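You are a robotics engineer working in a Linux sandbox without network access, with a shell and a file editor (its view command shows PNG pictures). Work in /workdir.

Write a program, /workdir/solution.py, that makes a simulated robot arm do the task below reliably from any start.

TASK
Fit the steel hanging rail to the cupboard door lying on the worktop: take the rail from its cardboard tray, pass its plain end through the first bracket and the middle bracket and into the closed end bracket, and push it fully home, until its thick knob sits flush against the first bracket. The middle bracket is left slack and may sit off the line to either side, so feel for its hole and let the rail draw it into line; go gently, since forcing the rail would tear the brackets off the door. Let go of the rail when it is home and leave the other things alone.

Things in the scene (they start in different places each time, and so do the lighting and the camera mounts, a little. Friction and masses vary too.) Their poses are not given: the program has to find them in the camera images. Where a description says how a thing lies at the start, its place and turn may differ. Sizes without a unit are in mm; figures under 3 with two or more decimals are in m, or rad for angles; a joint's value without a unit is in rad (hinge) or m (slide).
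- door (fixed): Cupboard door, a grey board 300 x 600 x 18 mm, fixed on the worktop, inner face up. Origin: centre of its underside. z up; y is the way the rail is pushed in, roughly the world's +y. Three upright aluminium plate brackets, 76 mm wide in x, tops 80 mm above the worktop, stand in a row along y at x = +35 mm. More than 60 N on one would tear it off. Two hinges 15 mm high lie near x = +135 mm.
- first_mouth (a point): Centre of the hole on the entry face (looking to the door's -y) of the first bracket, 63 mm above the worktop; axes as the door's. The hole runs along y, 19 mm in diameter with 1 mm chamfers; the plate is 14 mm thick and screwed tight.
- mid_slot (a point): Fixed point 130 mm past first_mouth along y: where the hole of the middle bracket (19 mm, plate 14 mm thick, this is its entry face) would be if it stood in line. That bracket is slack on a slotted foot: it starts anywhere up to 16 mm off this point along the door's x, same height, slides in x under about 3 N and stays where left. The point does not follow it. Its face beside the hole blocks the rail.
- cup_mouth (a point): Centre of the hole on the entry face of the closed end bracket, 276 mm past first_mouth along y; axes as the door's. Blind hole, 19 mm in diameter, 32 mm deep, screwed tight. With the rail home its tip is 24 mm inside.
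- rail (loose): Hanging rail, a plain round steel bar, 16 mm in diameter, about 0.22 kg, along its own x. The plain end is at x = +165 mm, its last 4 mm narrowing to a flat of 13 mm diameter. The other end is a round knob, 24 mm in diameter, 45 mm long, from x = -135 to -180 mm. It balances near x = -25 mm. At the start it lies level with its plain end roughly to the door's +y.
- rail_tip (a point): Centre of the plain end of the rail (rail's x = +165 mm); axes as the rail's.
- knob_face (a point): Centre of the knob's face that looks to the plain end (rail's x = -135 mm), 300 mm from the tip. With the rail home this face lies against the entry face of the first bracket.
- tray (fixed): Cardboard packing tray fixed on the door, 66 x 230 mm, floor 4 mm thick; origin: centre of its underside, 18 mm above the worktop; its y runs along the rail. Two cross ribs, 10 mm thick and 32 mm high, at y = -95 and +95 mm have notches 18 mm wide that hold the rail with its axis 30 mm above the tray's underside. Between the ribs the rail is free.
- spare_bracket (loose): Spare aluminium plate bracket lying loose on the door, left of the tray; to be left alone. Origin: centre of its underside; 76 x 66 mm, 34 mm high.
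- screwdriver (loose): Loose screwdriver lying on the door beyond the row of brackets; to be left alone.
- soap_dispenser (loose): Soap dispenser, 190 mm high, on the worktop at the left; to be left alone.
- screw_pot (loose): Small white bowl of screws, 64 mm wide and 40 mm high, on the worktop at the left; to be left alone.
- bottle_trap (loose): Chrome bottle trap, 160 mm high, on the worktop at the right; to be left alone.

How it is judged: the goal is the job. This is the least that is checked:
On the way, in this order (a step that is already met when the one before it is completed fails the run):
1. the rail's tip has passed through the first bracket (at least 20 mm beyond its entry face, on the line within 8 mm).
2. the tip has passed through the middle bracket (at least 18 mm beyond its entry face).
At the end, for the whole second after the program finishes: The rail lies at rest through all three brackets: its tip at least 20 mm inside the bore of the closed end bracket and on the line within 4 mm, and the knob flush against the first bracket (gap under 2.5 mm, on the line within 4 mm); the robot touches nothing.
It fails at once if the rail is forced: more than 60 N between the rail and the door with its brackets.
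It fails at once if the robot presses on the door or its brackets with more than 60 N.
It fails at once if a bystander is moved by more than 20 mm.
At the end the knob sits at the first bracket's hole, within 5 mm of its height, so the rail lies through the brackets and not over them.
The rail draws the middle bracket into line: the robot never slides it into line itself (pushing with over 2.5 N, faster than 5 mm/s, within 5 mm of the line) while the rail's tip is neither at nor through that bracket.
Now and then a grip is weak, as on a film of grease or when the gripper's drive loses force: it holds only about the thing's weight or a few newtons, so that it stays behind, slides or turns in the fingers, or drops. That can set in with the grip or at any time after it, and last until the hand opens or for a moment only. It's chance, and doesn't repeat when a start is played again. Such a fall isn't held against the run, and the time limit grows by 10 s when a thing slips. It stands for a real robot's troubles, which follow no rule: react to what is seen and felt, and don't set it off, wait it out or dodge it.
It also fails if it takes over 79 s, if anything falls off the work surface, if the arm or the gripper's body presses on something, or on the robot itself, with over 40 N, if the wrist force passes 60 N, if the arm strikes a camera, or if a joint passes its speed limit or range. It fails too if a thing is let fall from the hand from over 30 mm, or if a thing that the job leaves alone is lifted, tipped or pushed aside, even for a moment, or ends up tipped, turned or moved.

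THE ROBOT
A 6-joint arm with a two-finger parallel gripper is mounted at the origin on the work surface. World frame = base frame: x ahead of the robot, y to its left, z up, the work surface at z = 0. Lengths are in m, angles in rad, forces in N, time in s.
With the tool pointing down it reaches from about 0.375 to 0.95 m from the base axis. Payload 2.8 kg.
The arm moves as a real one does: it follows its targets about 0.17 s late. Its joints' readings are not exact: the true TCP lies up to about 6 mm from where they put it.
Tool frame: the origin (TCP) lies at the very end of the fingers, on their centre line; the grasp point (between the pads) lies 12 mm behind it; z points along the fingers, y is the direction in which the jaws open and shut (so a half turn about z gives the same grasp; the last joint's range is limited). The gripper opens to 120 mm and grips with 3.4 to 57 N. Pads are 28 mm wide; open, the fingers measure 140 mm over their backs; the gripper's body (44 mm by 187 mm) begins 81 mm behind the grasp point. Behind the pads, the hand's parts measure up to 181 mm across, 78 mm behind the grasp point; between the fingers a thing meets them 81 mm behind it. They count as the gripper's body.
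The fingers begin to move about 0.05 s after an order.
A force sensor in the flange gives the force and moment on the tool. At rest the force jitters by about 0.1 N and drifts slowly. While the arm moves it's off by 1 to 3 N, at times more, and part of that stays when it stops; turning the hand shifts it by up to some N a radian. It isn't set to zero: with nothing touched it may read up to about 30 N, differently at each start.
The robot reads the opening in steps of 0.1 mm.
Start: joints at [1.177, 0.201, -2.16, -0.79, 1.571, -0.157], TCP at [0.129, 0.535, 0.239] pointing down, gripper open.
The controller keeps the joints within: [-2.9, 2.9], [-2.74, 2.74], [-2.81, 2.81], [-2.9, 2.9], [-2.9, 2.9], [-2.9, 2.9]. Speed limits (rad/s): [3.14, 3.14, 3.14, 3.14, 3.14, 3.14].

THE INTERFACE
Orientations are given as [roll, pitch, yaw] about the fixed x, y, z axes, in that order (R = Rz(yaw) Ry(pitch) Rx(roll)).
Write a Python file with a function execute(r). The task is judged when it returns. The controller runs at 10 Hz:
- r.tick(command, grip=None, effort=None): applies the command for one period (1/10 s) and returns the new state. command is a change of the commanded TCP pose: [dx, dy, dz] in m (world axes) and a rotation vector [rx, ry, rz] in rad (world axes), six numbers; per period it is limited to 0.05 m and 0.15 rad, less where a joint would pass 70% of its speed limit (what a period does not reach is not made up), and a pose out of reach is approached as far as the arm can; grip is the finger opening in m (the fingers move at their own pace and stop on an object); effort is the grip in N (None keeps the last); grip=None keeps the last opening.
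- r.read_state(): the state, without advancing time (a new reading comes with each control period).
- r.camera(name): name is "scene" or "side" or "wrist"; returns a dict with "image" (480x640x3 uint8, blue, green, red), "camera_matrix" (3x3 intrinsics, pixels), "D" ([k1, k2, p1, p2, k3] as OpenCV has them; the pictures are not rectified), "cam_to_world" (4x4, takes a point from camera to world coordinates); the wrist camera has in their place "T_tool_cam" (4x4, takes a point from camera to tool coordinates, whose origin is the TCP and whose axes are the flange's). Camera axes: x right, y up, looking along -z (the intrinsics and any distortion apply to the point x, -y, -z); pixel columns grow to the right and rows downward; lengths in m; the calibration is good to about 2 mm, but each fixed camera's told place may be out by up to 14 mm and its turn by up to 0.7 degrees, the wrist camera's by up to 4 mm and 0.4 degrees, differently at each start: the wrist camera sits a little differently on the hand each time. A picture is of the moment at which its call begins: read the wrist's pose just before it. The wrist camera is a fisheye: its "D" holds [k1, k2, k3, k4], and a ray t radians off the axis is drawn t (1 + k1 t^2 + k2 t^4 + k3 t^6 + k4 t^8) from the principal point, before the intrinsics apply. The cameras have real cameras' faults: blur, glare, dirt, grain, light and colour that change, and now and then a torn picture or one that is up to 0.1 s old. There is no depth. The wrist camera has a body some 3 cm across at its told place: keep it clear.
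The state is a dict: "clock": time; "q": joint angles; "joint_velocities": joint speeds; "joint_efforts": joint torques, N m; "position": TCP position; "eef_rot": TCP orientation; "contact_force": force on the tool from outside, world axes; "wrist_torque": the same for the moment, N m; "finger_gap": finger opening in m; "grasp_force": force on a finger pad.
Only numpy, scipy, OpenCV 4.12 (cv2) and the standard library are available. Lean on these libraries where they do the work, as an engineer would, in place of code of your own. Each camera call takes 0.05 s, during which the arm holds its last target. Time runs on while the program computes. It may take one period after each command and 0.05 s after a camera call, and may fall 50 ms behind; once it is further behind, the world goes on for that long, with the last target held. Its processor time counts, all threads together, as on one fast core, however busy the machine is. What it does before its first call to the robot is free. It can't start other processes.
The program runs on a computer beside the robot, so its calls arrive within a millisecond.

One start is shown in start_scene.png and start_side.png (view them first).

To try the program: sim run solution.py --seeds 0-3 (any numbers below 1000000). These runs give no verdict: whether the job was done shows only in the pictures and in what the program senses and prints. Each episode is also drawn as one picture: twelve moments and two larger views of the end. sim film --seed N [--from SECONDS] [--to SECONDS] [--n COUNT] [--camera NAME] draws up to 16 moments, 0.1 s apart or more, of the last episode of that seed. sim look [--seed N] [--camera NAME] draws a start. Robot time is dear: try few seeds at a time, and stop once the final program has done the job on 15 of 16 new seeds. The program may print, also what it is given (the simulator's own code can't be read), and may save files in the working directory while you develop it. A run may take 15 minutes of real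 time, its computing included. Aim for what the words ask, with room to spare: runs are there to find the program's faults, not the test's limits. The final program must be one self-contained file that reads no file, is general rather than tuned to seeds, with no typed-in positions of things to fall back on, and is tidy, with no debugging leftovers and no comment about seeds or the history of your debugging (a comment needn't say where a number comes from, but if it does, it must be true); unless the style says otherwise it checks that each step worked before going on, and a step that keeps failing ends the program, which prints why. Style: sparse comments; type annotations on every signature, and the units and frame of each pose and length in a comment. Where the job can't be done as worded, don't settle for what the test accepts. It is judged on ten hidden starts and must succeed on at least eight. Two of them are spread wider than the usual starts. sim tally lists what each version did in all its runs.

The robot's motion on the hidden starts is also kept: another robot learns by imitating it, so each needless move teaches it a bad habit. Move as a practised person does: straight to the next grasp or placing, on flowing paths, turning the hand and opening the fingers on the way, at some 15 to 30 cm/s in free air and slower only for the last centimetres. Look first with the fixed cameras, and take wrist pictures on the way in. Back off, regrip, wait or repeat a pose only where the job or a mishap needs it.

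```bash
cd /workdir; ls -la; sim --help; nproc; python3 -V
```

View /workdir/start_scene.png

View /workdir/start_side.png

```text
total 496
drwxr-xr-x  3 agent agent   4096 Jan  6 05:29 .
drwxr-xr-x 23 root  root    4096 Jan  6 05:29 ..
drwxr-xr-x  2 agent agent   4096 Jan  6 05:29 pics
-rw-r--r--  1 agent agent 153357 Jan  1  1970 start_scene.png
-rw-r--r--  1 agent agent 339717 Jan  1  1970 start_side.png
usage: sim [-h] {run,look,film,tally} ...

positional arguments:
  {run,look,film,tally}

options:
  -h, --help            show this help message and exit
4
Python 3.13.15
```

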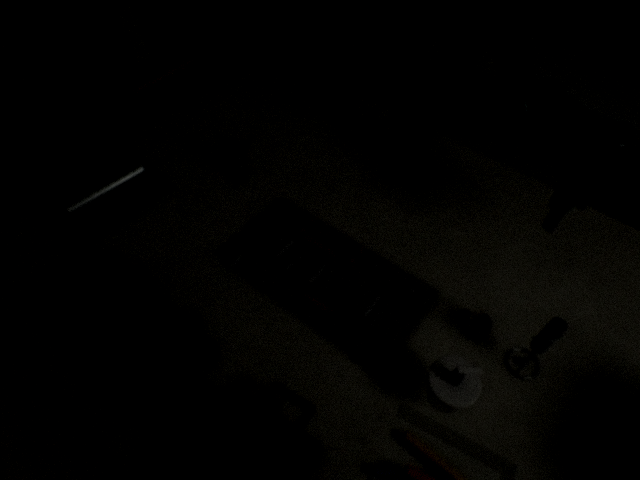

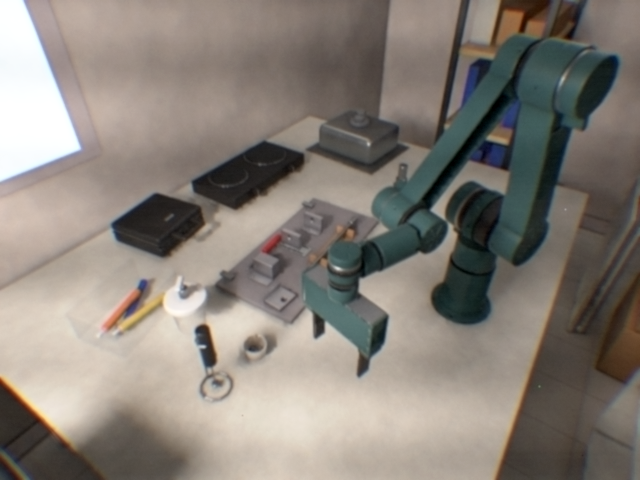

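```bash
cd /workdir; for c in run look film tally; do sim $c --help; done; ls pics; sim look --seed 1; sim look --seed 2; ls pics
```

```text
usage: sim run [-h] [--seeds SEEDS] [--film] program

positional arguments:
  program

options:
  -h, --help     show this help message and exit
  --seeds SEEDS
  --film
usage: sim look [-h] [--seed SEED] [--camera CAMERA]

options:
  -h, --help       show this help message and exit
  --seed SEED
  --camera CAMERA
usage: sim film [-h] [--seed SEED] [--from START] [--to STOP] [--n N]
                [--camera CAMERA]

options:
  -h, --help       show this help message and exit
  --seed SEED
  --from START
  --to STOP
  --n N
  --camera CAMERA
usage: sim tally [-h] [program]

positional arguments:
  program

options:
  -h, --help  show this help message and exit
picture: /workdir/pics/look_1.png
picture: /workdir/pics/look_2.png
look_1.png
look_2.png
```

View /workdir/pics/look_1.png

View /workdir/pics/look_2.png

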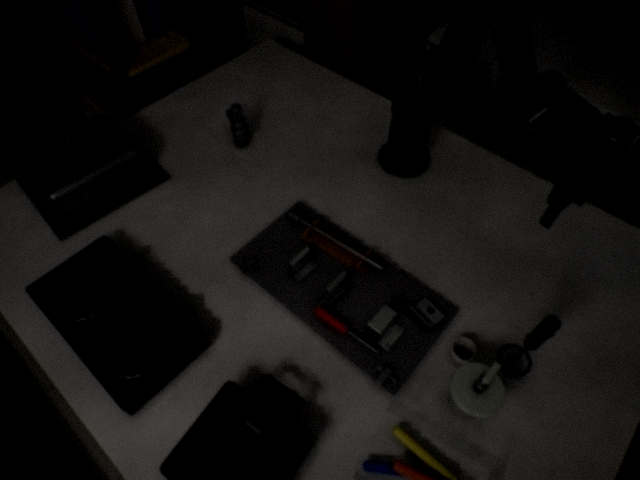

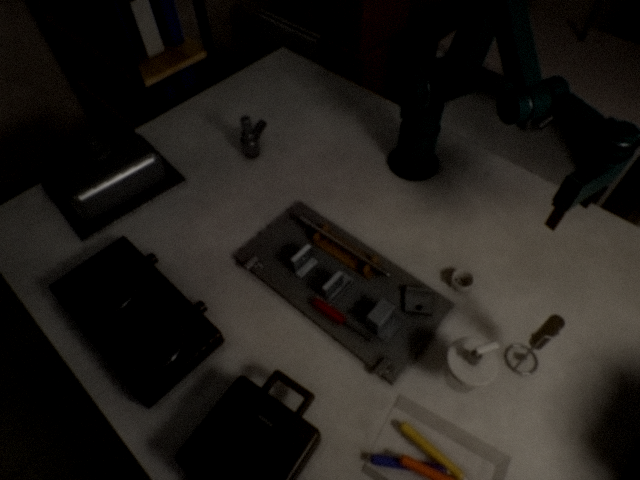

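```bash
cd /workdir; mkdir -p data; cat > probe0.py <<'E'
import numpy as np, pickle, time, os
def execute(r):
    out={'s':r.read_state()}
    for n in ('scene','side','wrist'):
        out[n]=[r.camera(n) for _ in range(3)]
    print(out['s'])
    for n in ('scene','side','wrist'):
        print(n,{k:v for k,v in out[n][0].items() if k!='image'})
    k=len([f for f in os.listdir('data') if f.startswith('p0')])
    pickle.dump(out,open(f'data/p0_{time.time():.3f}.pkl','wb'))
E
sim run probe0.py --seeds 0-1; ls data pics
```

```text
seed 0: ran (1.75 s)
  peaks (forces smoothed over 0.04 s; joint_speed as a share of its limit): {'wrist_N': 0.25, 'joint_speed': 0.0}
  printed:
    {'clock': 0.0, 'q': array([ 1.17657852,  0.20095081, -2.16699344, -0.7856699 ,  1.57076032,
           -0.15740783]), 'joint_velocities': array([ 0.00145551, -0.0003203 , -0.00478677,  0.00094696, -0.00302048,
            0.00018433]), 'joint_efforts': array([-3.97510159e-02, -4.12860767e+01,  1.53216387e+01, -3.85847275e+00,
            4.32725640e-03,  1.95801686e-02]), 'position': array([0.12731263, 0.53052886, 0.23443815]), 'eef_rot': array([-3.13982886,  0.01134176,  1.33399656]), 'contact_force': array([  9.5036015 ,  17.98781085, -30.11184124]), 'wrist_torque': array([ 0.47134269, -0.58358931, -0.19868099]), 'grasp_force': 0.0, 'finger_gap': 0.120132}
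    scene {'camera_matrix': array([[429.8,   0. , 320.5],
           [  0. , 429.6, 239.9],
           [  0. ,   0. ,   1. ]]), 'D': array([-0.028 ,  0.0185,  0.    ,  0.    ,  0.    ]), 'cam_to_world': array([[-0.68810894, -0.5841169 ,  0.43048057,  1.0526253 ],
           [ 0.72548101, -0.56490636,  0.3931388 ,  0.5537048 ],
           [ 0.01354219,  0.58282781,  0.81248283,  1.11891576],
           [ 0.        ,  0.        ,  0.        ,  1.        ]])}
    side {'camera_matrix': array([[426.42666667,   0.        , 319.5       ],
           [  0.        , 426.42666667, 239.5       ],
           [  0.        ,   0.        ,   1.        ]]), 'D': array([-0.05,  0.06,  0.  ,  0.  ,  0.  ]), 'cam_to_world': array([[-0.82706308,  0.35599354, -0.43501179, -0.13471418],
           [-0.56184128, -0.49965654,  0.65930093,  1.00968451],
           [ 0.01735039,  0.78969104,  0.61325934,  0.96364498],
           [ 0.        ,  0.        ,  0.        ,  1.        ]])}
    wrist {'camera_matrix': array([[152.5 ,   0.  , 320.5 ],
           [  0.  , 152.2 , 237.15],
           [  0.  ,   0.  ,   1.  ]]), 'D': array([ 0.1013, -0.0175,  0.    ,  0.    ]), 'T_tool_cam': array([[-4.53945667e-04,  9.62730329e-01,  2.70462764e-01,
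             7.67114445e-02],
           [ 9.99999071e-01,  7.84678148e-04, -1.11471244e-03,
            -1.96304106e-02],
           [-1.28539369e-03,  2.70462007e-01, -9.62729791e-01,
            -1.62866187e-01],
           [ 0.00000000e+00,  0.00000000e+00,  0.00000000e+00,
             1.00000000e+00]])}
seed 1: ran (1.75 s)
  peaks (forces smoothed over 0.04 s; joint_speed as a share of its limit): {'wrist_N': 0.25, 'joint_speed': 0.0}
  printed:
    {'clock': 0.0, 'q': array([ 1.17658241,  0.20095438, -2.16699886, -0.78567377,  1.57076142,
           -0.15739754]), 'joint_velocities': array([-0.00108399,  0.00146987, -0.00424514,  0.00232251,  0.00404616,
            0.00338859]), 'joint_efforts': array([-2.91414764e-02, -4.13502325e+01,  1.53458534e+01, -3.85120703e+00,
            5.83911088e-02,  4.55706389e-02]), 'position': array([0.1273095 , 0.53052747, 0.23443453]), 'eef_rot': array([-3.13982709,  0.01134666,  1.33399017]), 'contact_force': array([  2.60184771, -17.3465945 ,  -7.77009553]), 'wrist_torque': array([-0.19087138,  0.05924358, -0.17915389]), 'grasp_force': 0.0, 'finger_gap': 0.120132}
    scene {'camera_matrix': array([[429.8,   0. , 320.5],
           [  0. , 429.6, 239.9],
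           [  0. ,   0. ,   1. ]]), 'D': array([-0.028 ,  0.0185,  0.    ,  0.    ,  0.    ]), 'cam_to_world': array([[-0.66789447, -0.60263079,  0.43675292,  1.05887964],
           [ 0.74422368, -0.54624421,  0.38438051,  0.53462781],
           [ 0.00693422,  0.58176748,  0.81332559,  1.0728795 ],
           [ 0.        ,  0.        ,  0.        ,  1.        ]])}
    side {'camera_matrix': array([[426.42666667,   0.        , 319.5       ],
           [  0.        , 426.42666667, 239.5       ],
           [  0.        ,   0.        ,   1.        ]]), 'D': array([-0.05,  0.06,  0.  ,  0.  ,  0.  ]), 'cam_to_world': array([[-0.84432318,  0.31911512, -0.43044617, -0.13492429],
           [-0.53564137, -0.52420758,  0.66203832,  1.02318182],
           [-0.01437671,  0.78953908,  0.61353187,  0.97902473],
           [ 0.        ,  0.        ,  0.        ,  1.        ]])}
    wrist {'camera_matrix': array([[152.5 ,   0.  , 320.5 ],
           [  0.  , 152.2 , 237.15],
           [  0.  ,   0.  ,   1.  ]]), 'D': array([ 0.1013, -0.0175,  0.    ,  0.    ]), 'T_tool_cam': array([[-4.53945667e-04,  9.62730329e-01,  2.70462764e-01,
             7.67114464e-02],
           [ 9.99999071e-01,  7.84678148e-04, -1.11471244e-03,
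            -1.96295813e-02],
           [-1.28539369e-03,  2.70462007e-01, -9.62729791e-01,
            -1.62869825e-01],
           [ 0.00000000e+00,  0.00000000e+00,  0.00000000e+00,
             1.00000000e+00]])}
2 run
data:
p0_1799213386.696.pkl
p0_1799213387.623.pkl

pics:
look_1.png
look_2.png
```

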